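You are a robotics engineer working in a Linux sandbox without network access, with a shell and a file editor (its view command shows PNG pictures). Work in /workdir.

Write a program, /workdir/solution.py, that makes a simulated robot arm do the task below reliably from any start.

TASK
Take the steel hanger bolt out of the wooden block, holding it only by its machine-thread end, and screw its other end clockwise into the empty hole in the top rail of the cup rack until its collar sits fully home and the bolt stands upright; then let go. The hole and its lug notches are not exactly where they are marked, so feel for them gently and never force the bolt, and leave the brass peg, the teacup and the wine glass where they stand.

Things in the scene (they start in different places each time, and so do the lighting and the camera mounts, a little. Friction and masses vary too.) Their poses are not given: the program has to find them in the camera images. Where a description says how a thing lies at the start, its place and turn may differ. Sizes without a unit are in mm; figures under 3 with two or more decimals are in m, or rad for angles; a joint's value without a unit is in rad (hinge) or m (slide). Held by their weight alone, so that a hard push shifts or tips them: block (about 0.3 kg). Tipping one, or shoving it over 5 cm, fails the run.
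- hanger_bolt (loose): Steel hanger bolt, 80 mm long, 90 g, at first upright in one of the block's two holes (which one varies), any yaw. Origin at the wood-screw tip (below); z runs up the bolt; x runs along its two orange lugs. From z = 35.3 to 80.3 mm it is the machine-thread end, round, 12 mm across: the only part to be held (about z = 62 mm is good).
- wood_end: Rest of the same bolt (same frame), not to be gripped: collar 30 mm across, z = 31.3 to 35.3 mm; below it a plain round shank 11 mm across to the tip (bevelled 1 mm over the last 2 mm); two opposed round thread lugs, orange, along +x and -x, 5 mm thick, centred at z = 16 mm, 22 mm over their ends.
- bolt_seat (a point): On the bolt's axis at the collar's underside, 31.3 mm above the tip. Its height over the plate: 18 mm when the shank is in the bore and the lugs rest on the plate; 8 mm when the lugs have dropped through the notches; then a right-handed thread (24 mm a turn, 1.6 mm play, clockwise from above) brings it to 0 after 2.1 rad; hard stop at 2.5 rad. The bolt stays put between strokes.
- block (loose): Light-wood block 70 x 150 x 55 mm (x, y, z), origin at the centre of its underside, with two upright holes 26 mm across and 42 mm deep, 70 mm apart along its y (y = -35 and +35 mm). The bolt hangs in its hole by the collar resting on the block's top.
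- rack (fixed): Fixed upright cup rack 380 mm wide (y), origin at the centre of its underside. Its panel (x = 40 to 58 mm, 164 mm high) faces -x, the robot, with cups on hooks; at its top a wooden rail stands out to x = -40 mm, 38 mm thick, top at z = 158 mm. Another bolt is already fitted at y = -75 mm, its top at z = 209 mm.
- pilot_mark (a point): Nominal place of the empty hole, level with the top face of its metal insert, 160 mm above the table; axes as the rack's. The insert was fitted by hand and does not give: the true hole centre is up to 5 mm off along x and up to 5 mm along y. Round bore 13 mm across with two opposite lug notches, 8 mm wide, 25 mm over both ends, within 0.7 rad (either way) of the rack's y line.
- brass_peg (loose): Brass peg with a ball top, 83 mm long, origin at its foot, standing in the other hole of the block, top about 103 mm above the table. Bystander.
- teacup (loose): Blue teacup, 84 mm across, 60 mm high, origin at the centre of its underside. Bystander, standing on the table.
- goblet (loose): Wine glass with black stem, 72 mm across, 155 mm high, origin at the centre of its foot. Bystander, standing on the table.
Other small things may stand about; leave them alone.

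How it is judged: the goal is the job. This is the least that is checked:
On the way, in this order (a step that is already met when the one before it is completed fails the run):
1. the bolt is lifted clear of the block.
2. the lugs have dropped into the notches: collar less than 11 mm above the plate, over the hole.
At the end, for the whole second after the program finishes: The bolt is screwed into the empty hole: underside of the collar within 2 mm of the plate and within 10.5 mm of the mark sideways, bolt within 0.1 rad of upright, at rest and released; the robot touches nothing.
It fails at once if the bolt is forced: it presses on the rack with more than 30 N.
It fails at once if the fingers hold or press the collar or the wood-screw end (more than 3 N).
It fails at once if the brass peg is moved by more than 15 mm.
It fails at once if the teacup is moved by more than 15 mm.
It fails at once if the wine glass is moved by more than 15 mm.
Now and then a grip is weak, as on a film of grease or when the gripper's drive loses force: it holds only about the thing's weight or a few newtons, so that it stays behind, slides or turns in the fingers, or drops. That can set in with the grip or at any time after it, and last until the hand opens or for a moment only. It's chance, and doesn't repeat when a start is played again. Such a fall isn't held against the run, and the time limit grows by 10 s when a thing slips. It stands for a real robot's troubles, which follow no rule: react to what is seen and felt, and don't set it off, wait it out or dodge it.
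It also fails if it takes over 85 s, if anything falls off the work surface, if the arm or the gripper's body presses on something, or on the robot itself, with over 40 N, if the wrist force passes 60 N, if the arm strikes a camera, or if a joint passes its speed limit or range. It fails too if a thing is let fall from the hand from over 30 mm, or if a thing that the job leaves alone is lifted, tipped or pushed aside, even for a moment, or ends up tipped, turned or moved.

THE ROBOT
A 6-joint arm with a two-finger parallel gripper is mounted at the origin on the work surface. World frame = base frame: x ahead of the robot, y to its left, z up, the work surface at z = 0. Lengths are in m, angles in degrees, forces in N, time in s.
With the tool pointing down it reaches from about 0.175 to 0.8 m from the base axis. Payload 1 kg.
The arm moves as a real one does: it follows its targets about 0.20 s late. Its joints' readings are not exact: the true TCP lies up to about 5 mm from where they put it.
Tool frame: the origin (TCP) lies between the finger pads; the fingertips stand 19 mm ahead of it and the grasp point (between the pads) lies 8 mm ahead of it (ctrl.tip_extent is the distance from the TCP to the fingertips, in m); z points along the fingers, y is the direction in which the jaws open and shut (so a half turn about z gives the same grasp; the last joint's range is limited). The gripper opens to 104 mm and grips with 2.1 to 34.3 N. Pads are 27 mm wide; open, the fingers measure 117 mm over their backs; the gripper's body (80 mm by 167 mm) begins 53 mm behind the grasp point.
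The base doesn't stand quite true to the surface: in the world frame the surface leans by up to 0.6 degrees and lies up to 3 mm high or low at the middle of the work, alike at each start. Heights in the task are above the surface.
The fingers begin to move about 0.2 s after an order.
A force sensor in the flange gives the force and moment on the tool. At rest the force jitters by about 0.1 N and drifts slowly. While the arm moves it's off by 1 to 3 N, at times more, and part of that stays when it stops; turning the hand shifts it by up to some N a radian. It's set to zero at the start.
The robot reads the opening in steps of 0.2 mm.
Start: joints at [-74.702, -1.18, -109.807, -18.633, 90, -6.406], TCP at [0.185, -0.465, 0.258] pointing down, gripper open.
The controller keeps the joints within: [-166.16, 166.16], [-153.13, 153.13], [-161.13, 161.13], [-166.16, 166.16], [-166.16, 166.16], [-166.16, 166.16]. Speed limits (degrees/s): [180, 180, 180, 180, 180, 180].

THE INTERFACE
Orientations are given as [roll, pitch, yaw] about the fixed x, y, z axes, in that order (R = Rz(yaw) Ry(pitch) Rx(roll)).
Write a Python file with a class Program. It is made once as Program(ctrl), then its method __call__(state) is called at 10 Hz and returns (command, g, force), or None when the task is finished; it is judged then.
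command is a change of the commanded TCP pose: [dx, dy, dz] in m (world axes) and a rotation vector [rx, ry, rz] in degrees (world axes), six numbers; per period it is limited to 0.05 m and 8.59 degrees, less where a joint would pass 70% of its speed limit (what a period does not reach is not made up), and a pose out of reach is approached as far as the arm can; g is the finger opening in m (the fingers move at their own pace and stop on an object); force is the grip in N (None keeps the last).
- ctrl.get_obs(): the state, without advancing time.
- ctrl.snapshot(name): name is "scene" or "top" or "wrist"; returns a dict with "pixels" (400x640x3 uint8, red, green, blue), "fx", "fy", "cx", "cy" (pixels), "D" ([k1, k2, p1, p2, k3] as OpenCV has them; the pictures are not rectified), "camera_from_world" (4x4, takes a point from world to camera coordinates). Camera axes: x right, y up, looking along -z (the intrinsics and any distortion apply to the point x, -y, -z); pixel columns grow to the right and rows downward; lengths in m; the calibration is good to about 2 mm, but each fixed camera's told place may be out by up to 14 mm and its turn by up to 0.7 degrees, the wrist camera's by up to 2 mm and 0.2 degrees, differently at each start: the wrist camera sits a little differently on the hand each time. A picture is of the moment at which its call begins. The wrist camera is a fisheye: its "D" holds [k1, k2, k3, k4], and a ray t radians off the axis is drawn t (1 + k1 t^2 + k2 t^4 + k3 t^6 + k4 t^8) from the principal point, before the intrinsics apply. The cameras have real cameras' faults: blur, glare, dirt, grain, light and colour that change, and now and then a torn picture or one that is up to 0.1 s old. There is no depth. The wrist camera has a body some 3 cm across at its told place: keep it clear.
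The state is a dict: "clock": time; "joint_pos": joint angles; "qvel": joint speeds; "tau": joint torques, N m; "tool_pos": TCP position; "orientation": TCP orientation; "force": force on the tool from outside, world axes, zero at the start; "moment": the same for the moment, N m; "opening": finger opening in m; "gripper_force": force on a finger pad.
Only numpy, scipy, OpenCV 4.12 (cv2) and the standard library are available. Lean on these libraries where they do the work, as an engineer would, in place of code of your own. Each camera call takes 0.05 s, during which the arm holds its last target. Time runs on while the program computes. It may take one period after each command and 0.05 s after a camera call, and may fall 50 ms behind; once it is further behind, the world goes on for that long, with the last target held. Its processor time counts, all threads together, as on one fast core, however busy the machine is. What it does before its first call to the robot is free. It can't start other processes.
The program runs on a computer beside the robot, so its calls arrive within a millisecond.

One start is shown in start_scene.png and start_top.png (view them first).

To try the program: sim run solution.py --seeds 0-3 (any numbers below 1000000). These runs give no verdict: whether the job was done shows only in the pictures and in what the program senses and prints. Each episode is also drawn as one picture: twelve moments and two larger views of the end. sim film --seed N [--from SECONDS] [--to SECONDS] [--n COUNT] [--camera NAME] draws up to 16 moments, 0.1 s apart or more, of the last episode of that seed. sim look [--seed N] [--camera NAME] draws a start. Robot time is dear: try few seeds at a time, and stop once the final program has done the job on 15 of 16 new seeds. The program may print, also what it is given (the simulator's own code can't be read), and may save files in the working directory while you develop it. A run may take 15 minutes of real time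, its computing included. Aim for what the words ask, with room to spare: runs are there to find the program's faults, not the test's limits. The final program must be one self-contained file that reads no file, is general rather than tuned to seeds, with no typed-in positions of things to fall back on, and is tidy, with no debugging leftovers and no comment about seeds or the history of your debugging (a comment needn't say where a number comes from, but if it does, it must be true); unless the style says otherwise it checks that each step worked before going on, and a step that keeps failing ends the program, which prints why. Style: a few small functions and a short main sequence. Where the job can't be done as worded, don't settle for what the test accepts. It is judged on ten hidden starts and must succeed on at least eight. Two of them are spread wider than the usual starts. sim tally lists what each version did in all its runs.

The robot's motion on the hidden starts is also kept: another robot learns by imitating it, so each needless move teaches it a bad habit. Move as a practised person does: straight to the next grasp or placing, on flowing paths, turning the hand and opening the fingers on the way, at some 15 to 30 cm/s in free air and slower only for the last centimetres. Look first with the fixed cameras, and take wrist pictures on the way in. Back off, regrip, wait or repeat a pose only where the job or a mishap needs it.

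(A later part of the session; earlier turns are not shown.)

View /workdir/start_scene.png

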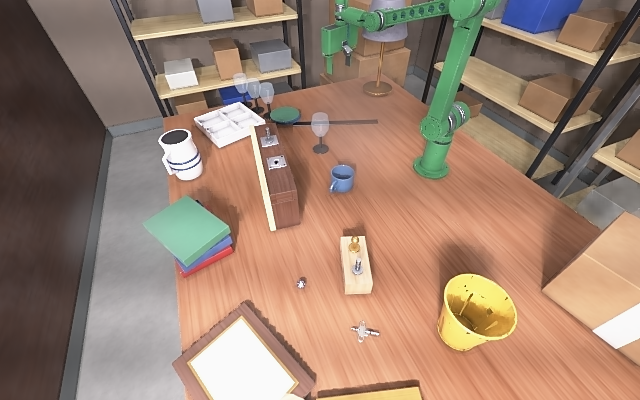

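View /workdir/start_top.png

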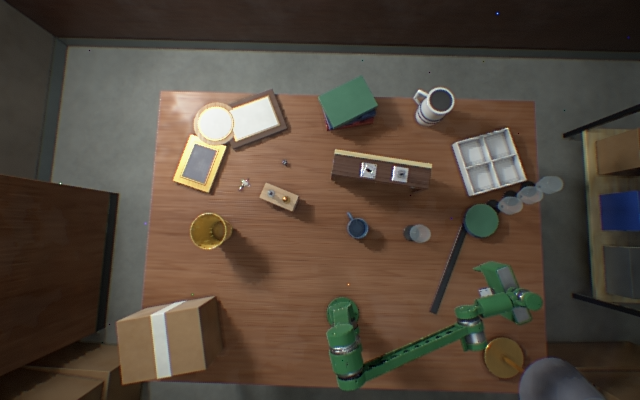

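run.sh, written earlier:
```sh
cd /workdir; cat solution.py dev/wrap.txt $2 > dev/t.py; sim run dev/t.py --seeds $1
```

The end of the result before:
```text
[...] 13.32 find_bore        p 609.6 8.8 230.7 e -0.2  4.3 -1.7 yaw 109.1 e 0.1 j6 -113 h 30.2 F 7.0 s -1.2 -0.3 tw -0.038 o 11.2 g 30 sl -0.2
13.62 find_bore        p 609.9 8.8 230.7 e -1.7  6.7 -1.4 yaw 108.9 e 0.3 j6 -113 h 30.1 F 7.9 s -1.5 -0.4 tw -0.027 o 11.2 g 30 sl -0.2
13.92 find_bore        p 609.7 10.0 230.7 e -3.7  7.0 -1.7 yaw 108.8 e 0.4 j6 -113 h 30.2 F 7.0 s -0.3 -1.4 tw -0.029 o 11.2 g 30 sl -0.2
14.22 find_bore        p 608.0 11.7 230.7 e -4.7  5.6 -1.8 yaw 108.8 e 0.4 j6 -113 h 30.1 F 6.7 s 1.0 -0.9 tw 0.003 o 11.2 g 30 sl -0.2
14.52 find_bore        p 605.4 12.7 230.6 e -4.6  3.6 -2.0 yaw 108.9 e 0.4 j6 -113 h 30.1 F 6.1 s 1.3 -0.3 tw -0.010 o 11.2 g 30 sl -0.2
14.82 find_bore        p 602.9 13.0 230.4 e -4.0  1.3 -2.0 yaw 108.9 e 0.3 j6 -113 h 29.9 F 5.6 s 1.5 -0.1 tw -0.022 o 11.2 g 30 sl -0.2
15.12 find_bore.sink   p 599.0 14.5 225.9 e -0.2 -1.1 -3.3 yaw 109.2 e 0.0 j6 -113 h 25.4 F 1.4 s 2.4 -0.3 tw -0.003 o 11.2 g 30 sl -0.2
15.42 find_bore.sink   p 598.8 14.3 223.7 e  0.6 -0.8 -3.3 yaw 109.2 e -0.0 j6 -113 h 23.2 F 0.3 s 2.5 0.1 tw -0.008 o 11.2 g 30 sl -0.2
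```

```bash
cd /workdir && cat -n solution.py
```

```bash
cd /workdir && cat dev/run.sh dev/wrap.txt dev/hA.txt dev/show.py dev/sum.py; ls data data/*/ | head -60; sim tally
```

```text
     1	"""Take the hanger bolt out of the block and screw it into the cup rack.
     2	
     3	The fixed cameras find block and rack, the wrist camera refines bolt and hole on
     4	the way in, and bore, notches and thread are then found by touch.
     5	Units are m, rad, N and s.  Points in a level plane are complex numbers x + iy.
     6	"""
     7	from collections import deque
     8	from dataclasses import dataclass, field
     9	
    10	import cv2
    11	import numpy as np
    12	from scipy.optimize import minimize
    13	from scipy.spatial.transform import Rotation
    14	
    15	cv2.setNumThreads(1)
    16	DEG = np.pi / 180
    17	
    18	# Robot
    19	HOME_TARGET = (0.185, -0.465, 0.258)     # the commanded TCP at the start
    20	WRIST_RANGE = 162 * DEG                  # usable travel of the last joint, either way
    21	SENSOR_TO_BOLT = 0.23
    22	OPEN, GRIP = 0.042, 30.0
    23	
    24	# Bolt, block and rack
    25	COLLAR_RADIUS, COLLAR_THICK = 0.015, 0.004
    26	STUD_RADIUS, STUD_LENGTH = 0.006, 0.045
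    27	LUG_BELOW_COLLAR = 0.018
    28	HANG = 0.043                             # TCP above the collar's underside when gripping
    29	BLOCK_TOP, BLOCK_HOLE = 0.055, 0.035j
    30	PLATE_TOP, RACK_HOLE = 0.160, 0.05j
    31	ON_TIP, ON_LUGS, ON_THREAD = 0.0313, 0.018, 0.008    # collar heights over the plate
    32	SLID_BELOW, PAST_HOME = 0.004, -0.0035               # too low before, and on, the thread
    33	PITCH = 0.024 / (2 * np.pi)
    34	THREAD_TURN = 2.4
    35	
    36	
    37	class Failed(Exception):
    38	    """A step cannot be completed; the message says why."""
    39	
    40	
    41	def flat(p):
    42	    return complex(p[0], p[1])
    43	
    44	
    45	def point(xy, z):
    46	    return np.stack(np.broadcast_arrays(np.real(xy), np.imag(xy), z), -1)
    47	
    48	
    49	def spin(angle):
    50	    return np.exp(1j * angle)
    51	
    52	
    53	def limit(v, most):
    54	    return v * min(1.0, most / max(abs(v), 1e-12))
    55	
    56	
    57	def half_turns(angle):
    58	    """The angle brought into +-90 degrees."""
    59	    return (angle + np.pi / 2) % np.pi - np.pi / 2
    60	
    61	
    62	# ---------------------------------------------------------------- pictures
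    63	
    64	def project(shot, points):
    65	    pose = shot["camera_from_world"]
    66	    x, y, z = np.moveaxis((points @ pose[:3, :3].T + pose[:3, 3]) * [1, -1, -1], -1, 0)
    67	    if len(shot["D"]) == 4:
    68	        radius = np.hypot(x, y) + 1e-12
    69	        angle = np.arctan2(radius, z)
    70	        gain = angle * np.polyval([*shot["D"][::-1], 1], angle ** 2) / radius
    71	    else:
    72	        rays = np.stack([x, y, z], -1)
    73	        if shot["D"].any():
    74	            x, y = cv2.projectPoints(rays.reshape(-1, 3), np.zeros(3), np.zeros(3), np.eye(3),
    75	                                     shot["D"])[0].T.reshape(2, *z.shape) * z
    76	        gain = 1 / z
    77	    return np.stack([shot["fx"] * x * gain + shot["cx"], shot["fy"] * y * gain + shot["cy"]], -1)
    78	
    79	
    80	def colours(shot, points):
    81	    """The picture's colours at a 2-D array of points in space."""
    82	    return cv2.remap(shot["pixels"], project(shot, points).astype(np.float32), None,
    83	                     cv2.INTER_LINEAR, borderMode=cv2.BORDER_REPLICATE).astype(np.float32)
    84	
    85	
    86	def grid(half_x, half_y, step):
    87	    nx, ny = round(half_x / step), round(half_y / step)
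    88	    x, y = np.mgrid[-nx:nx + 1, -ny:ny + 1] * step
    89	    return x + 1j * y
    90	
    91	
    92	def arc(radius, middle=0.0, half=np.pi, count=32, at=0j):
    93	    """An outline is a row of points over a row of their normals."""
    94	    normals = spin(middle + half * np.linspace(-1, 1, 2 * count + 1)[1::2])
    95	    return np.array([at + radius * normals, normals])
    96	
    97	
    98	def line(a, b, count):
    99	    return np.array([np.linspace(a, b, count), np.full(count, 1j * (b - a) / abs(b - a))])
   100	
   101	
   102	def rectangle(x, y, count):
   103	    half = np.hstack([line(x - 0.9j * y, x + 0.9j * y, round(count * y / x)),
   104	                      line(-0.9 * x + 1j * y, 0.9 * x + 1j * y, count)])
   105	    return np.hstack([half, -half])
   106	
   107	
   108	BLOCK_OUTLINE = rectangle(0.035, 0.075, 12)
   109	PLATE_OUTLINE = np.hstack([rectangle(0.0284, 0.0284, 14)]
   110	                          + [arc(0.0025, count=6, at=(0.0213 + 0.0213j) * 1j ** i) for i in range(4)])
   111	KEYHOLE_OUTLINE = np.hstack([sign * part for sign in (1, -1) for part in (
   112	    line(0.006 + 0.004j, 0.012 + 0.004j, 5), line(0.006 - 0.004j, 0.012 - 0.004j, 5),
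   113	    line(0.0125 - 0.003j, 0.0125 + 0.003j, 4), arc(0.0065, np.pi / 2, 0.7, 6))])
   114	
   115	
   116	class Edges:
   117	    """The edges in a picture, redrawn on a level plane around a point."""
   118	    STEP = 0.0007
   119	    LIGHT_AND_HUE = np.float32([[0.33, 1, 0.5], [0.33, 0, -1], [0.33, -1, 0.5]])
   120	
   121	    def __init__(self, shot, xy, z, half):
   122	        self.xy, self.z = xy, z
   123	        self.eye = np.linalg.inv(shot["camera_from_world"])[:3, 3]
   124	        view = colours(shot, point(xy + grid(half, half, self.STEP), z))
   125	        view = cv2.GaussianBlur(cv2.transform(np.sqrt(view), self.LIGHT_AND_HUE.T), (0, 0), 1.0)
   126	        slope = cv2.Sobel(view, -1, 0, 1) + 1j * cv2.Sobel(view, -1, 1, 0)
   127	        power = (abs(slope) ** 2).sum(2)
   128	        edges = (slope ** 2).sum(2) / (power + 2 * np.median(power) + 1e-3) ** 0.8
   129	        edges /= np.percentile(abs(edges), 98) + 1e-6
   130	        self.edges = np.dstack([edges.real, edges.imag]).astype(np.float32)
   131	
   132	    def score(self, outline, shift, turn=0.0, scale=1.0):
   133	        """How well the outline lies on the edges, for each of the given placings."""
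   134	        shift, turn, scale = (a.reshape(-1, 1) for a in np.broadcast_arrays(shift, turn, scale))
   135	        at = (outline[0] * spin(turn) * scale + shift) / self.STEP + len(self.edges) // 2 * (1 + 1j)
   136	        seen = cv2.remap(self.edges, at.imag.astype(np.float32), at.real.astype(np.float32),
   137	                         cv2.INTER_LINEAR).view(np.complex64)[..., 0]
   138	        return ((seen.conj() @ outline[1] ** 2) * spin(2 * turn[:, 0])).real / outline.shape[1]
   139	
   140	    def fit(self, outline, reach, turns=(0.0,), sized=False):
   141	        """Best place of an outline: (xy, z, turn, score).  If sized, its size gives z."""
   142	        shifts, turns = (a.ravel() for a in np.meshgrid(grid(reach, reach, 0.0015), turns))
   143	        k = self.score(outline, shifts, turns).argmax()
   144	        free = 4 if sized else 2
   145	
   146	        def placing(q):
   147	            q = np.r_[q, 0, 0]
   148	            return shifts[k] + 0.001 * flat(q), turns[k] + 0.03 * q[2], 1 + 0.02 * q[3]
   149	
   150	        best = minimize(lambda q: -self.score(outline, *placing(q))[0], np.zeros(free),
   151	                        method="Nelder-Mead",
   152	                        options={"initial_simplex": np.eye(free + 1, free, -1), "xatol": 0.04,
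   153	                                 "fatol": 1e-3, "maxfev": 160})
   154	        shift, turn, scale = placing(best.x)
   155	        found = self.eye + (point(self.xy + shift, self.z) - self.eye) / scale
   156	        return flat(found), found[2], turn, -best.fun
   157	
   158	
   159	# ---------------------------------------------------------------- finding things
   160	
   161	@dataclass
   162	class Place:
   163	    xy: complex
   164	    z: float
   165	    yaw: float
   166	
   167	
   168	LIGHT_WOOD, DARK_WOOD, TABLE = (215, 185, 130), (85, 58, 50), (150, 105, 75)
   169	STEEL, METAL = (170, 170, 172), (150, 130, 100)
   170	# Top faces as painted patches: (centre, half length along x, along y, colour).
   171	BLOCK_LOOK = [(0, 0.049, 0.091, TABLE), (0, 0.035, 0.075, LIGHT_WOOD),
   172	              (BLOCK_HOLE, 0.01, 0.01, METAL), (-BLOCK_HOLE, 0.01, 0.01, METAL)]
   173	RACK_LOOK = [(0, 0.07, 0.19, TABLE), (0, 0.04, 0.19, DARK_WOOD), (0.049, 0.009, 0.19, LIGHT_WOOD),
   174	             (RACK_HOLE, 0.03, 0.03, STEEL), (-0.075j, 0.03, 0.03, STEEL)]
   175	
   176	
   177	def tones(view):
   178	    """Brightness and two hues, in a form in which the lighting only adds an offset."""
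   179	    r, g, b = cv2.split(np.log(cv2.GaussianBlur(view, (0, 0), 0.8) + 12))
   180	    return cv2.merge([g, 3 * (r - g), 2 * (g - b)])
   181	
   182	
   183	def paint(look, step):
   184	    at = grid(*look[0][1:3], step / 3)
   185	    view = np.full(at.shape + (3,), TABLE, np.float32)
   186	    for centre, x, y, colour in look:
   187	        view[(abs((at - centre).real) <= x) & (abs((at - centre).imag) <= y)] = colour
   188	    return cv2.resize(view, grid(*look[0][1:3], step).shape[::-1], interpolation=cv2.INTER_AREA)
   189	
   190	
   191	def match(view, template, yaw):
   192	    """Map of how well the template, turned by yaw, matches around each cell of the view."""
   193	    size = np.array(view.shape[1::-1])
   194	    turn = Rotation.from_euler("z", -yaw).as_matrix()[:2, :2]
   195	    canvas = (abs(turn) @ size).astype(int)
   196	    warp = np.c_[turn, (size - 1 - turn @ (canvas - 1)) / 2]
   197	    turned = cv2.warpAffine(view, warp, canvas, flags=cv2.INTER_LINEAR | cv2.WARP_INVERSE_MAP,
   198	                            borderMode=cv2.BORDER_REFLECT)
   199	    warp[:, 2] += turn @ (np.array(template.shape[1::-1]) - 1) / 2
   200	    return cv2.warpAffine(cv2.matchTemplate(turned, template, cv2.TM_CCOEFF_NORMED), warp, size)
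   201	
   202	
   203	def search_table(shots, look, z, yaws, away_from=()):
   204	    """The match that suits both fixed cameras best: its score and each camera's place for it."""
   205	    step = 0.007
   206	    cells = 0.48 + grid(0.35, 0.58, step)
   207	    allowed = (abs(cells) > 0.2) & (abs(cells) < 0.8) & (cells.real > 0.17)
   208	    for xy in away_from:
   209	        allowed &= abs(cells - xy) > 0.08
   210	    template = tones(paint(look, step))
   211	    views = [tones(colours(shot, point(cells, z))) for shot in shots]
   212	    scores = np.array([[match(view, template, yaw) for yaw in yaws] for view in views])
   213	    both = sum(np.array([cv2.dilate(s, np.ones((5, 5))) for s in one]) for one in scores)
   214	    both = both.max(0) * allowed
   215	    near = abs(cells - cells.flat[both.argmax()]) < 4.5 * step
   216	    best = [np.unravel_index(one[:, near].argmax(), (len(yaws), near.sum())) for one in scores]
   217	    return both.max(), [Place(cells[near][cell], z, yaws[k]) for k, cell in best]
   218	
   219	
   220	def average(places):
   221	    return Place(np.mean([p.xy for p in places]), np.mean([p.z for p in places]),
   222	                 places[0].yaw + np.mean([half_turns(p.yaw - places[0].yaw) for p in places]))
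   223	
   224	
   225	def median(places):
   226	    x, y, z, yaw = np.median([[p.xy.real, p.xy.imag, p.z, p.yaw] for p in places], 0)
   227	    return Place(complex(x, y), z, yaw)
   228	
   229	
   230	def see_hole(shot, guess, rack_yaw, reach, sized=True):
   231	    """The keyhole, its yaw that of the notches, or None."""
   232	    edges = Edges(shot, guess.xy, guess.z, 0.038 + reach)
   233	    xy, z, yaw, score = edges.fit(PLATE_OUTLINE, reach, rack_yaw + np.r_[-5, 0, 5] * DEG, sized)
   234	    if score < 0.4 or abs(z - PLATE_TOP) > 0.018:
   235	        return None
   236	    scale = (edges.eye[2] - guess.z) / (edges.eye[2] - z)
   237	    centre = flat(edges.eye) + (xy - flat(edges.eye)) * scale - guess.xy
   238	    shifts, turns = (a.ravel() for a in np.meshgrid(centre + grid(0.002, 0.002, 0.001),
   239	                                                    yaw + np.pi / 2 + np.linspace(-0.8, 0.8, 41)))
   240	    return Place(xy, z, turns[edges.score(KEYHOLE_OUTLINE, shifts, turns, scale).argmax()])
   241	
   242	
   243	def see_block(shot, guess, wide, sized):
   244	    """The block's top face, or None."""
   245	    reach, turns = (0.03, np.arange(-12, 13, 4) * DEG) if wide else (0.009, np.zeros(1))
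   246	    edges = Edges(shot, guess.xy, guess.z, 0.088 + reach)
   247	    *place, score = edges.fit(BLOCK_OUTLINE, reach, guess.yaw + turns, sized)
   248	    return Place(*place) if score > 0.35 and abs(place[1] - BLOCK_TOP) < 0.015 else None
   249	
   250	
   251	def yellowness(shot, xy, z):
   252	    red, _, blue = np.median(colours(shot, point(xy + grid(0.009, 0.009, 0.002), z)), (0, 1))
   253	    return (red - blue) / (red + blue + 1)
   254	
   255	
   256	def see_bolt(shot, guess):
   257	    """The standing bolt (z: its collar's underside), or None."""
   258	    top = guess.z + COLLAR_THICK
   259	    edges = Edges(shot, guess.xy, top, 0.045)
   260	    lean = guess.xy - flat(edges.eye)
   261	    scale = (edges.eye[2] - top) / (edges.eye[2] - top - STUD_LENGTH)
   262	    end, across = lean * (scale - 1), STUD_RADIUS * 1j * lean / abs(lean)
   263	    outline = np.hstack([arc(COLLAR_RADIUS, np.angle(-lean), 2.5, 36),
   264	                         arc(STUD_RADIUS * scale, np.angle(lean), np.pi / 2, 8, end),
   265	                         line(across, end + across * scale, 6),
   266	                         line(-across, end - across * scale, 6)])
   267	    xy, _, _, score = edges.fit(outline, 0.009)
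   268	    return Place(xy, guess.z, 0.0) if score > 0.3 else None
   269	
   270	
   271	class BoltTracker:
   272	    """The bolt in the block, refined picture by picture."""
   273	
   274	    def __init__(self, block):
   275	        self.block = self.place = block
   276	        self.tops, self.votes = [], 0.0
   277	        self.restart()
   278	
   279	    def restart(self):
   280	        self.bolts, self.locked, self.sure = deque(maxlen=3), False, False
   281	
   282	    def watch(self, shot, far):
   283	        # From close by, the block's upper and lower edges merge and falsify its size.
   284	        block = see_block(shot, self.block, wide=not self.locked, sized=far)
   285	        self.locked = bool(block) and abs(block.xy - self.block.xy) < 0.007
   286	        if not block:
   287	            return
   288	        if far:
   289	            self.tops.append(block.z)
   290	            block.z = np.median(self.tops)
   291	        self.block, hole = block, BLOCK_HOLE * spin(block.yaw)
   292	        self.votes += yellowness(shot, block.xy - hole, block.z) - yellowness(shot, block.xy + hole, block.z)
   293	        guess = Place(block.xy + hole * np.sign(self.votes), block.z, 0.0)
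   294	        self.bolts.extend(filter(None, [see_bolt(shot, guess)]))
   295	        self.place = median(self.bolts) if self.bolts else guess
   296	        self.sure = abs(self.votes) > 0.2 and sum(abs(b.xy - self.place.xy) < 0.002 for b in self.bolts) >= 2
   297	
   298	
   299	class HoleTracker:
   300	    """The keyhole in the rack, refined picture by picture."""
< truncated lines 301-465 >
...e(state)
   466	        try:
   467	            return next(self.script, None)
   468	        except Failed as why:
   469	            print("Stopped:", why)
   470	            return None
   471	
   472	    def main(self):
   473	        self.survey()
   474	        for _ in range(4):
   475	            if (yield from self.pick()) and (yield from self.lift()) and (yield from self.carry()):
   476	                break
   477	            yield from self.back_off()
   478	        else:
   479	            raise Failed("the bolt does not stay in the fingers")
   480	        yield from self.find_bore()
   481	        for _ in range(5):
   482	            if (yield from self.screw()):
   483	                break
   484	            yield from self.regrip()
   485	        else:
   486	            raise Failed("the bolt does not turn home")
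   487	        yield from self.let_go()
   488	        print("The bolt is home.")
   489	
   490	    def survey(self):
   491	        """Find rack, hole and block with the fixed cameras."""
   492	        for needed in (1.15, 1.15, 1.1, 0.9):
   493	            shots = [self.ctrl.snapshot(name) for name in ("top", "scene")]
   494	            rack_score, racks = search_table(shots, RACK_LOOK, PLATE_TOP, np.arange(-42, 43, 6) * DEG)
   495	            rack = average(racks)
   496	            rail = rack.xy + np.linspace(-0.19j, 0.19j, 20) * spin(rack.yaw)
   497	            block_score, blocks = search_table(shots, BLOCK_LOOK, BLOCK_TOP, np.arange(-84, 85, 12) * DEG, rail)
   498	            if min(rack_score, block_score) > needed:
   499	                break
   500	        else:
   501	            raise Failed("the fixed cameras do not show the rack and the block")
   502	        marks = [Place(r.xy + RACK_HOLE * spin(r.yaw), r.z, r.yaw + np.pi / 2) for r in racks]
   503	        holes = [see_hole(shot, mark, rack.yaw, 0.012, sized=False) or mark for shot, mark in zip(shots, marks)]
   504	        self.hole, self.bolt = HoleTracker(average(holes), rack.yaw), BoltTracker(average(blocks))
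   505	        # Near the rack the hand's long side must run along it; elsewhere the hand starts
   506	        # half-way through the yaws that the hole may ask for.
   507	        roomy = abs(rail - self.bolt.place.xy).min() > 0.19
   508	        self.pick_yaw = rack.yaw + (65 * DEG if roomy else 0)
   509	
   510	    def pick(self):
   511	        """Fly to the bolt, looking on the way in, and grip it.  True if it is firmly held."""
   512	        arm, bolt, yaw = self.arm, self.bolt, self.pick_yaw
   513	        arm.jaws = OPEN
   514	        bolt.restart()
   515	        for _ in range(120):
   516	            if abs(bolt.place.xy - arm.aim_xy) < 0.17 and (not bolt.sure or arm.z > bolt.place.z + HANG + 0.015):
   517	                bolt.watch(arm.look()[0], far=arm.z > 0.22)
   518	            xy, z = bolt.place.xy, bolt.place.z + HANG
   519	            gap = abs(xy - arm.aim_xy)
   520	            lined_up = bolt.sure and gap < 0.005 and abs(arm.xy - xy) < 0.012 and abs(arm.yaw - yaw) < 0.1
   521	            if lined_up and arm.z < z + 0.004:
   522	                return (yield from self.grip())
   523	            if arm.z > z + 0.035:
   524	                arm.tare()
   525	            elif arm.load[0] > 8:
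   526	                return False
   527	            yield arm.steer(xy, z if lined_up else min(z + 0.045 + 1.5 * gap, HOME_TARGET[2]), yaw,
   528	                            0.08 if arm.aim_z < z + 0.04 else 0.18)
   529	        raise Failed("the wrist camera does not show the bolt in the block")
   530	
   531	    def grip(self):
   532	        """Shut the fingers, with a last look while they start to move."""
   533	        arm, bolt = self.arm, self.bolt.place
   534	        arm.jaws = 0.0
   535	        yield arm.steer(bolt.xy, bolt.z + HANG, self.pick_yaw)
   536	        bolt = see_bolt(arm.look()[0], bolt) or bolt
   537	        yield from arm.set_jaws(0.0)
   538	        self.hold = Hold(complex(((bolt.xy - arm.xy) / spin(arm.yaw)).real), arm.z - bolt.z)
   539	        self.picked_at = Place(arm.aim_xy, arm.aim_z, arm.aim_yaw)
   540	        return arm.firm
   541	
   542	    def lift(self):
   543	        """Draw the bolt straight up out of the block.  False if the grip gives way."""
   544	        arm, start = self.arm, self.picked_at
   545	        while arm.aim_z < start.z + 0.1:
   546	            if not arm.firm:
   547	                yield from self.put_back()
   548	                return False
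   549	            if arm.z > start.z + 0.035:
   550	                self.hold.watch(arm.look()[1])
   551	            yield arm.steer(start.xy, start.z + 0.18, start.yaw, 0.1 if arm.aim_z < start.z + 0.02 else 0.22)
   552	        return True
   553	
   554	    def entry_yaw(self, near):
   555	        """The hand's yaw that puts the lugs just short of the notches and leaves room to screw."""
   556	        hole, (lug, doubt) = self.hole.place, self.hold.lug_angle()
   557	        yaws = near + half_turns(hole.yaw - lug + doubt - near) + np.pi * np.r_[-1:2]
   558	        wrists = self.arm.wrist_at(hole.xy, yaws)
   559	        shortfall = np.maximum(wrists + 2 * doubt + THREAD_TURN - WRIST_RANGE, 0)
   560	        beyond = np.maximum(-WRIST_RANGE - wrists, 0)
   561	        k = np.argmin(10 * shortfall + 20 * beyond + abs(yaws - near))
   562	        return yaws[k] - beyond[k]
   563	
   564	    def carry(self):
   565	        """Bring the bolt's tip just over the hole.  False if it had to go back into the block."""
   566	        arm, hold, hole = self.arm, self.hold, self.hole
   567	        yaw, lined_up, trim = arm.aim_yaw, False, 0j
   568	        for tick in range(150):
   569	            gap = abs(hole.place.xy - arm.xy)
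   570	            if abs(arm.xy - self.picked_at.xy) < 0.03 and (hold.slide or not arm.firm):
   571	                yield from self.put_back()
   572	                return False
   573	            if not arm.holding and gap > 0.008:
   574	                raise Failed("the bolt has fallen out of the fingers")
   575	            if tick % 3 == 0 or len(hold.orange) < 3 or gap < 0.1 and abs(arm.yaw - yaw) < 0.7:
   576	                shot, in_hand = arm.look()
   577	                if gap > 0.06:                   # the collar does not stand out against the plate
   578	                    hold.watch(in_hand)
   579	                if gap < 0.12:
   580	                    hole.watch(shot)
   581	            if len(hold.orange) >= 3 and not lined_up:
   582	                yaw = self.entry_yaw(yaw)
   583	            xy = hole.place.xy - hold.axis * spin(yaw)
   584	            miss = abs(xy - arm.xy)
   585	            self.home_z = hole.place.z + hold.hang + hold.slide
   586	            if not lined_up:
   587	                arm.tare()
   588	                lined_up = hole.steady >= 3 and miss < 0.008 and abs(arm.yaw - yaw) < 0.25
   589	            elif self.height < ON_TIP + 0.008 and miss < 0.001 or arm.load[0] > 4:
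   590	                return True
   591	            elif miss < 0.004:                   # make up for the joints' friction
   592	                trim = limit(trim + 0.15 * (xy - arm.xy), 0.003)
   593	            clearance = 0.005 if lined_up else min(0.022 + 0.5 * abs(arm.aim_xy - xy), 0.045)
   594	            yield arm.steer(xy + trim, self.home_z + ON_TIP + clearance, yaw, 0.04 if lined_up else 0.22)
   595	        raise Failed("the bolt cannot be lined up with the hole")
   596	
   597	    def put_back(self):
   598	        """Hang a bolt that is not held firmly back into the block."""
   599	        arm, start = self.arm, self.picked_at
   600	        z = start.z + self.hold.slide
   601	        arm.tare()
   602	        for _ in range(50):
   603	            if not arm.holding or arm.load[0] > 6 or arm.aim_z < arm.z < z + 0.005:
   604	                return
   605	            over = abs(arm.xy - start.xy) < 0.003
   606	            yield arm.steer(start.xy, z if over else max(z, arm.z), start.yaw,
   607	                            0.04 if arm.aim_z < z + 0.045 else 0.15)
   608	
   609	    def back_off(self):
   610	        """Open the hand and rise for a fresh look at the block."""
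   611	        arm = self.arm
   612	        if arm.holding:
   613	            yield from arm.release()
   614	        arm.jaws = OPEN
   615	        clear = self.bolt.place.z + HANG + 0.045
   616	        while min(arm.z + 0.01, arm.aim_z + 0.001) < clear:
   617	            yield arm.steer(arm.aim_xy, clear, arm.aim_yaw)
   618	
   619	    @property
   620	    def height(self):
   621	        """The collar's height over the plate, as long as the bolt has not slid in the fingers."""
   622	        return self.arm.z - self.home_z
   623	
   624	    def press(self, turn=0.0, shift=0j, lead=0.003):
   625	        """One period of leaning on the bolt, giving way sideways and turning it clockwise.
   626	
   627	        The arm is springy, so a target a little below the hand makes a light, bounded push.
   628	        """
   629	        arm = self.arm
   630	        up, side, _ = arm.load
   631	        lead -= 0.0003 * max(up - 6, 0)
   632	        give = limit(0.00012 * (side - limit(side, 0.8)), 0.0005)
   633	        orbit = self.hold.axis * (spin(arm.aim_yaw) - spin(arm.aim_yaw - turn))
   634	        return arm.step(orbit + (shift or give), limit(arm.z - lead - arm.aim_z, 0.003), -turn)
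   635	
   636	    def sink(self, lowest=SLID_BELOW):
   637	        """Lower the bolt until it rests, letting a notch's edge turn it in.
   638	
   639	        False if the hand goes lower than the bolt can: the fingers are sliding along it.
   640	        """
   641	        arm = self.arm
   642	        for tick in range(60):
   643	            if not arm.holding or self.height < lowest:
   644	                return False
   645	            if tick > 3 and arm.heights[-3] - arm.z < 0.0005:
   646	                break
   647	            twist = arm.load[2] - self.free_twist
   648	            yield self.press(-0.25 * (twist - limit(twist, 0.05)), lead=0.0033)
   649	        return True
   650	
   651	    def find_bore(self):
   652	        """Lower the tip into the bore; if it lands on the plate, feel along a small spiral."""
   653	        arm = self.arm
   654	        if arm.load[0] < 3:
   655	            arm.tare()
   656	        self.free_twist = arm.load[2]
   657	        yield from self.sink()
   658	        angle, at = 0.0, 0j
   659	        # A wall that pushes back sideways also means that the shank is in the bore.
   660	        while arm.holding and self.height > (ON_TIP + ON_LUGS) / 2 and abs(arm.load[1]) < 7:
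   661	            if abs(at) > 0.009:
   662	                raise Failed("the bore cannot be felt")
   663	            angle += 0.0009 / max(abs(at), 0.001)
   664	            before, at = at, 0.0025 * angle / (2 * np.pi) * spin(angle)
   665	            yield self.press(shift=at - before, lead=0.002)
   666	            if arm.heights[0] - arm.z > 0.001:
   667	                yield from self.sink()
   668	
   669	    def turn(self, threading):
   670	        """Turn the bolt until it "drops", is "seated", gets "tight" or is "stuck".
   671	
   672	        Only if threading is the height known well enough to hurry.
   673	        """
   674	        arm = self.arm
   675	        trail, progress = [], (arm.z, arm.yaw)
   676	        while arm.holding and self.height > PAST_HOME and arm.wrist_at(arm.xy, arm.aim_yaw) < WRIST_RANGE:
   677	            rate = (3 if not threading else 7 if self.height > 0.0022 else 2.2) * DEG
   678	            trail.append((arm.z, arm.yaw, arm.state["tau"][5], arm.load[2]))
   679	            z, yaw, motor, twist = np.array(trail).T
   680	            self.free_twist = twist[-6:][:3].mean()
   681	            if len(z) > 2 and z[-3] - z[-1] > (0.0016 if threading else 0.001):
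   682	                return "drops"
   683	            if min(motor[-1] - np.median(motor), twist[-1] - self.free_twist) > 0.045 + 0.6 * rate:
   684	                return "tight"
   685	            earlier = z[yaw > yaw[-1] + 6 * DEG]
   686	            if abs(z[0] - z[-1] - ON_THREAD) < 0.0012 and earlier.size and earlier[-1] - z[-1] < 0.0002:
   687	                return "seated"
   688	            if arm.z < progress[0] - 0.0005:
   689	                progress = arm.z, arm.yaw
   690	            elif progress[1] - arm.yaw > (50 if threading else 200) * DEG:
   691	                break
   692	            yield self.press(rate)
   693	        return "stuck"
   694	
   695	    def screw(self):
   696	        """Turn the lugs through the notches and down the thread.  False if a new grip is needed."""
   697	        arm = self.arm
   698	        if self.height < SLID_BELOW:
   699	            return False
   700	        event, through, tight_z = "drops", False, np.inf
   701	        for _ in range(10):
   702	            threading = event == "drops" and not through and self.height < ON_THREAD + 0.0045
   703	            if threading:
   704	                through, self.home_z = True, arm.z - ON_THREAD
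   705	            event = yield from self.turn(threading)
   706	            if event == "seated":
   707	                return True
   708	            if event == "tight":
   709	                # The thread's end stops the bolt twice at the same height; a caught lug works free.
   710	                if threading and self.height < 0.0012 or tight_z - arm.z < 0.0004:
   711	                    return True
   712	                tight_z = arm.z
   713	                for _ in range(2):
   714	                    yield self.press(-8 * DEG)
   715	            if event == "stuck" or not (yield from self.sink(PAST_HOME if through else SLID_BELOW)):
   716	                break
   717	        return False
   718	
   719	    def regrip(self):
   720	        """Leave the bolt standing in the hole, wind the wrist back as needed and grip afresh."""
   721	        arm = self.arm
   722	        room = np.clip(self.height / PITCH, 0.3, 3.0) + 0.9
   723	        yield from arm.release()
   724	        axis = arm.aim_xy + self.hold.axis * spin(arm.aim_yaw)
   725	        yaw = arm.aim_yaw + max(arm.wrist_at(axis, arm.aim_yaw) + room - WRIST_RANGE, 0)
   726	        # This height suits the bolt wherever it stands, from on its lugs down to home.
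   727	        yield from arm.move(axis - self.hold.axis * spin(yaw), self.hole.place.z + HANG + 0.01, yaw)
   728	        arm.tare()
   729	        yield from arm.set_jaws(0.0)
   730	        if not arm.holding:
   731	            raise Failed("the bolt is not standing in the hole")
   732	        self.home_z, self.free_twist = arm.z - ON_LUGS, 0.0
   733	        yield from self.sink()
   734	
   735	    def let_go(self):
   736	        arm = self.arm
   737	        yield from arm.release()
   738	        yield from arm.move(arm.aim_xy, arm.aim_z + 0.055, arm.aim_yaw)
```

```text
cd /workdir; cat solution.py dev/wrap.txt $2 > dev/t.py; sim run dev/t.py --seeds $1

import pickle,time,zlib,sys
_P=Program
class _C:
    def __init__(s,c,o): s.c=c;s.o=o;s.tip_extent=c.tip_extent
    def get_obs(s): return s.c.get_obs()
    def snapshot(s,n):
        w=s.c.snapshot(n);s.o.shots.append((len(s.o.log),n,w));return w
class Program(_P):
    def __init__(s,ctrl):
        s.log=[];s.shots=[];s.t={};super().__init__(_C(ctrl,s))
    def where(s):
        g=s.script;n=[]
        while g is not None and hasattr(g,'gi_code'): n.append(g.gi_code.co_name);g=g.gi_yieldfrom
        return '.'.join(n[1:])
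    def __call__(s,st):
        try: r=super().__call__(st)
        except Exception:
            import traceback;traceback.print_exc();r=None
        a=s.arm;h=getattr(s,'hold',None);w=s.where()
        if not s.log or s.log[-1]['tag']!=w: s.t[len(s.log)]='%s@%.1f'%(w.split('.')[-1] if '.' in w else w.upper(),st['clock'])
        s.log.append(dict(st=st,tag=w,aim=(a.aim_xy,a.aim_z,a.aim_yaw),load=a.load,hole=dict(vars(s.hole.place)) if hasattr(s,'hole') else None,block=dict(vars(s.bolt.block)) if hasattr(s,'bolt') else None,
            h=s.height if hasattr(s,'home_z') else np.nan,hold=h and dict(axis=h.axis,hang=h.hang,slides=list(h.slides),lugs=[np.mean(h.orange,0).max()/57.3] if h.orange else [],lug=h.lug_angle() if h.orange else (0,0))))
        r=HOOK(s,st,r)
        if r is None:
            name='/workdir/data/r%d.pkl'%(time.time_ns()//1000%10**10);print(name,' '.join(s.t.values()))
            sh=s.shots if len(s.shots)<75 else s.shots[:2]+s.shots[2::len(s.shots)//70+1]
            pickle.dump((s.log,sh),open(name,'wb'))
        return r
def HOOK(s,st,r): return r
def HOOK(s,st,r):
    if r is None: return r
    tag=s.log[-1]['tag'];k=s.__dict__.setdefault('weak',0)
    if k==0 and ('find_bore' in tag): s.weak=1;print('weak at',st['clock'])
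    if s.weak==1 and r[1]>0.02: s.weak=2
    return (r[0],r[1],2.1) if s.weak==1 else r
import pickle,sys,numpy as np
log,sh=pickle.load(open(sys.argv[1],'rb'));a,b=map(float,sys.argv[2:4])
for i,l in enumerate(log):
    s=l['st']
    if not a<=s['clock']<=b: continue
    p=s['tool_pos']*1e3;xy,z,yw=l['aim'];u,sd,tw=l['load'];H=l['hold'];ho=l['hole']
    print('%5.2f %-16s p %.1f %.1f %.1f e %4.1f %4.1f %4.1f yaw %.1f e %.1f j6 %.0f h %.1f F %.1f s %.1f %.1f tw %.3f o %.1f g %.0f'%(s['clock'],l['tag'][-16:],*p,xy.real*1e3-p[0],xy.imag*1e3-p[1],z*1e3-p[2],s['joint_pos'][0]-s['joint_pos'][5],np.degrees(yw)-s['joint_pos'][0]+s['joint_pos'][5],s['joint_pos'][5],l['h']*1e3,u,sd.real,sd.imag,tw,s['opening']*1e3,s['gripper_force']),
      ('hole %.1f %.1f %.1f %.0f ax %.1f %.1f sl %.1f lug %s'%(ho['xy'].real*1e3,ho['xy'].imag*1e3,ho['z']*1e3,np.degrees(ho['yaw']),H['axis'].real*1e3,H['axis'].imag*1e3,H['slides'][-1]*1e3,H['lugs'][-1:] and H['lugs'][-1] and '%.2f %.0f'%(H['lugs'][-1]*57.3,np.degrees(H['lug'][0])))) if H and 'carry' in l['tag'] else ('sl %.1f'%(H['slides'][-1]*1e3) if H else ''))
import pickle,sys,numpy as np
for f in sys.argv[1:]:
    log,sh=pickle.load(open(f,'rb'))
    C=[l for l in log if 'carry' in l['tag']];S=[l for l in log if l['tag']=='screw.turn'];T=[l for l in log if any(k in l['tag'] for k in('bore','notch','screw','_fb'))]
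    if not C or not T: print(f,'incomplete');continue
    H=C[-1]['hold'];D=np.degrees
    yaw=lambda l:l['st']['joint_pos'][0]-l['st']['joint_pos'][5]
    G=[l['st']['gripper_force'] for l in C+T];sl=[np.median(l['hold']['slides'])*1e3 for l in C+T]
    L=[l for l in log if 'let_go' in l['tag']]
    print(f[-14:-4],'ax0 %.1f ax %.1f %.1f'%(C[0]['hold']['axis'].real*1e3,H['axis'].real*1e3,H['axis'].imag*1e3),'blk %.1f hole %.1f'%(C[0]['block']['z']*1e3,C[-1]['hole']['z']*1e3),'lug %.0f/%.0f (%.2f)'%(*D(H['lug']),H['lugs'][0]*57.3),
      'cal %.1f hend %.1f'%(((T[-1]['st']['tool_pos'][2]-T[-1]['h'])-(C[-1]['st']['tool_pos'][2]-C[-1]['h']))*1e3,T[-1]['h']*1e3),'turn %.0f scr %.0f'%(yaw(T[0])-yaw(T[-1]),S and yaw(S[0])-yaw(S[-1]) or 0),'j6 %.0f..%.0f'%(T[0]['st']['joint_pos'][5],T[-1]['st']['joint_pos'][5]),
      'F %.1f side %.1f tw %.2f..%.2f'%(max(l['load'][0] for l in T),max(abs(l['load'][1]) for l in T),min(l['load'][2] for l in T),max(l['load'][2] for l in T+L)),'Fentry %.1f'%max([l['load'][0] for l in T if l['h']>.023]+[0]),'gmin %.0f sl %.1f..%.1f T %.1f'%(min(G),min(sl),max(sl),log[-1]['st']['clock']))
data:
b2
b3
b4
h1799216824634082955.pkl
h1799216830980973457.pkl
h1799216835237404683.pkl
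old
r100309085.pkl
r285601786.pkl
r452536767.pkl
r9645700197.pkl
r9806698457.pkl
r9947270744.pkl
s0.pkl
s1.pkl
s10.pkl
s11.pkl
s12.pkl
s13.pkl
s14.pkl
s15.pkl
s2.pkl
s3.pkl
s4.pkl
s5.pkl
s6.pkl
s7.pkl
s8.pkl
s9.pkl

data/b2/:
r8373183075.pkl
r8383644475.pkl
r8409515223.pkl
r8419939106.pkl
r8493433655.pkl
r8497565157.pkl

data/b3/:
r8747570597.pkl
r8755185704.pkl
r8759339211.pkl
r8766495662.pkl
r8913110460.pkl
r8921350121.pkl
r8940007582.pkl
r8971395902.pkl

data/b4/:
r9318189461.pkl
r9327063714.pkl
r9338373065.pkl
r9363745147.pkl
r9445355015.pkl
r9455420583.pkl

data/old/:
r7864922600.pkl
r7883383331.pkl
versions 1-2: 19 runs
version 3, dev/fly2.py: 3 runs, on seeds 3-5; peak wrist force 8 N, highest fall 0 mm, largest shift of a thing to be left alone 0 mm
version 4, dev/t.py: 2 runs, on seeds 3-4; peak wrist force 9 N, highest fall 0 mm, largest shift of a thing to be left alone 0 mm
version 5, dev/t.py: 4 runs, on seeds 5-8; peak wrist force 12 N, highest fall 2 mm, largest shift of a thing to be left alone 0 mm
version 6, dev/t.py: 6 runs, on seeds 6-11; peak wrist force 11 N, highest fall 0 mm, largest shift of a thing to be left alone 0 mm
version 7, dev/t.py: 8 runs, on seeds 6,8-9,12-16; peak wrist force 11 N, highest fall 0 mm, largest shift of a thing to be left alone 0 mm
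version 8, dev/t.py: 6 runs, on seeds 13,15-19; peak wrist force 9 N, highest fall 0 mm, largest shift of a thing to be left alone 0 mm
version 9, dev/t.py: 1 runs, on seeds 19; peak wrist force 11 N, highest fall 0 mm, largest shift of a thing to be left alone 0 mm
version 10, dev/t.py: 1 runs, on seeds 17; peak wrist force 9 N, highest fall 0 mm, largest shift of a thing to be left alone 0 mm
version 11, dev/t.py: 1 runs, on seeds 18; peak wrist force 7 N, highest fall 0 mm, largest shift of a thing to be left alone 0 mm
version 12, dev/t.py: 1 runs, on seeds 15; peak wrist force 9 N, highest fall 0 mm, largest shift of a thing to be left alone 0 mm
version 13, dev/t.py: 1 runs, on seeds 16; peak wrist force 8 N, highest fall 0 mm, largest shift of a thing to be left alone 0 mm
version 14, dev/t.py: 1 runs, on seeds 18; peak wrist force 7 N, highest fall 0 mm, largest shift of a thing to be left alone 0 mm
The program as it stands hasn't run.
```

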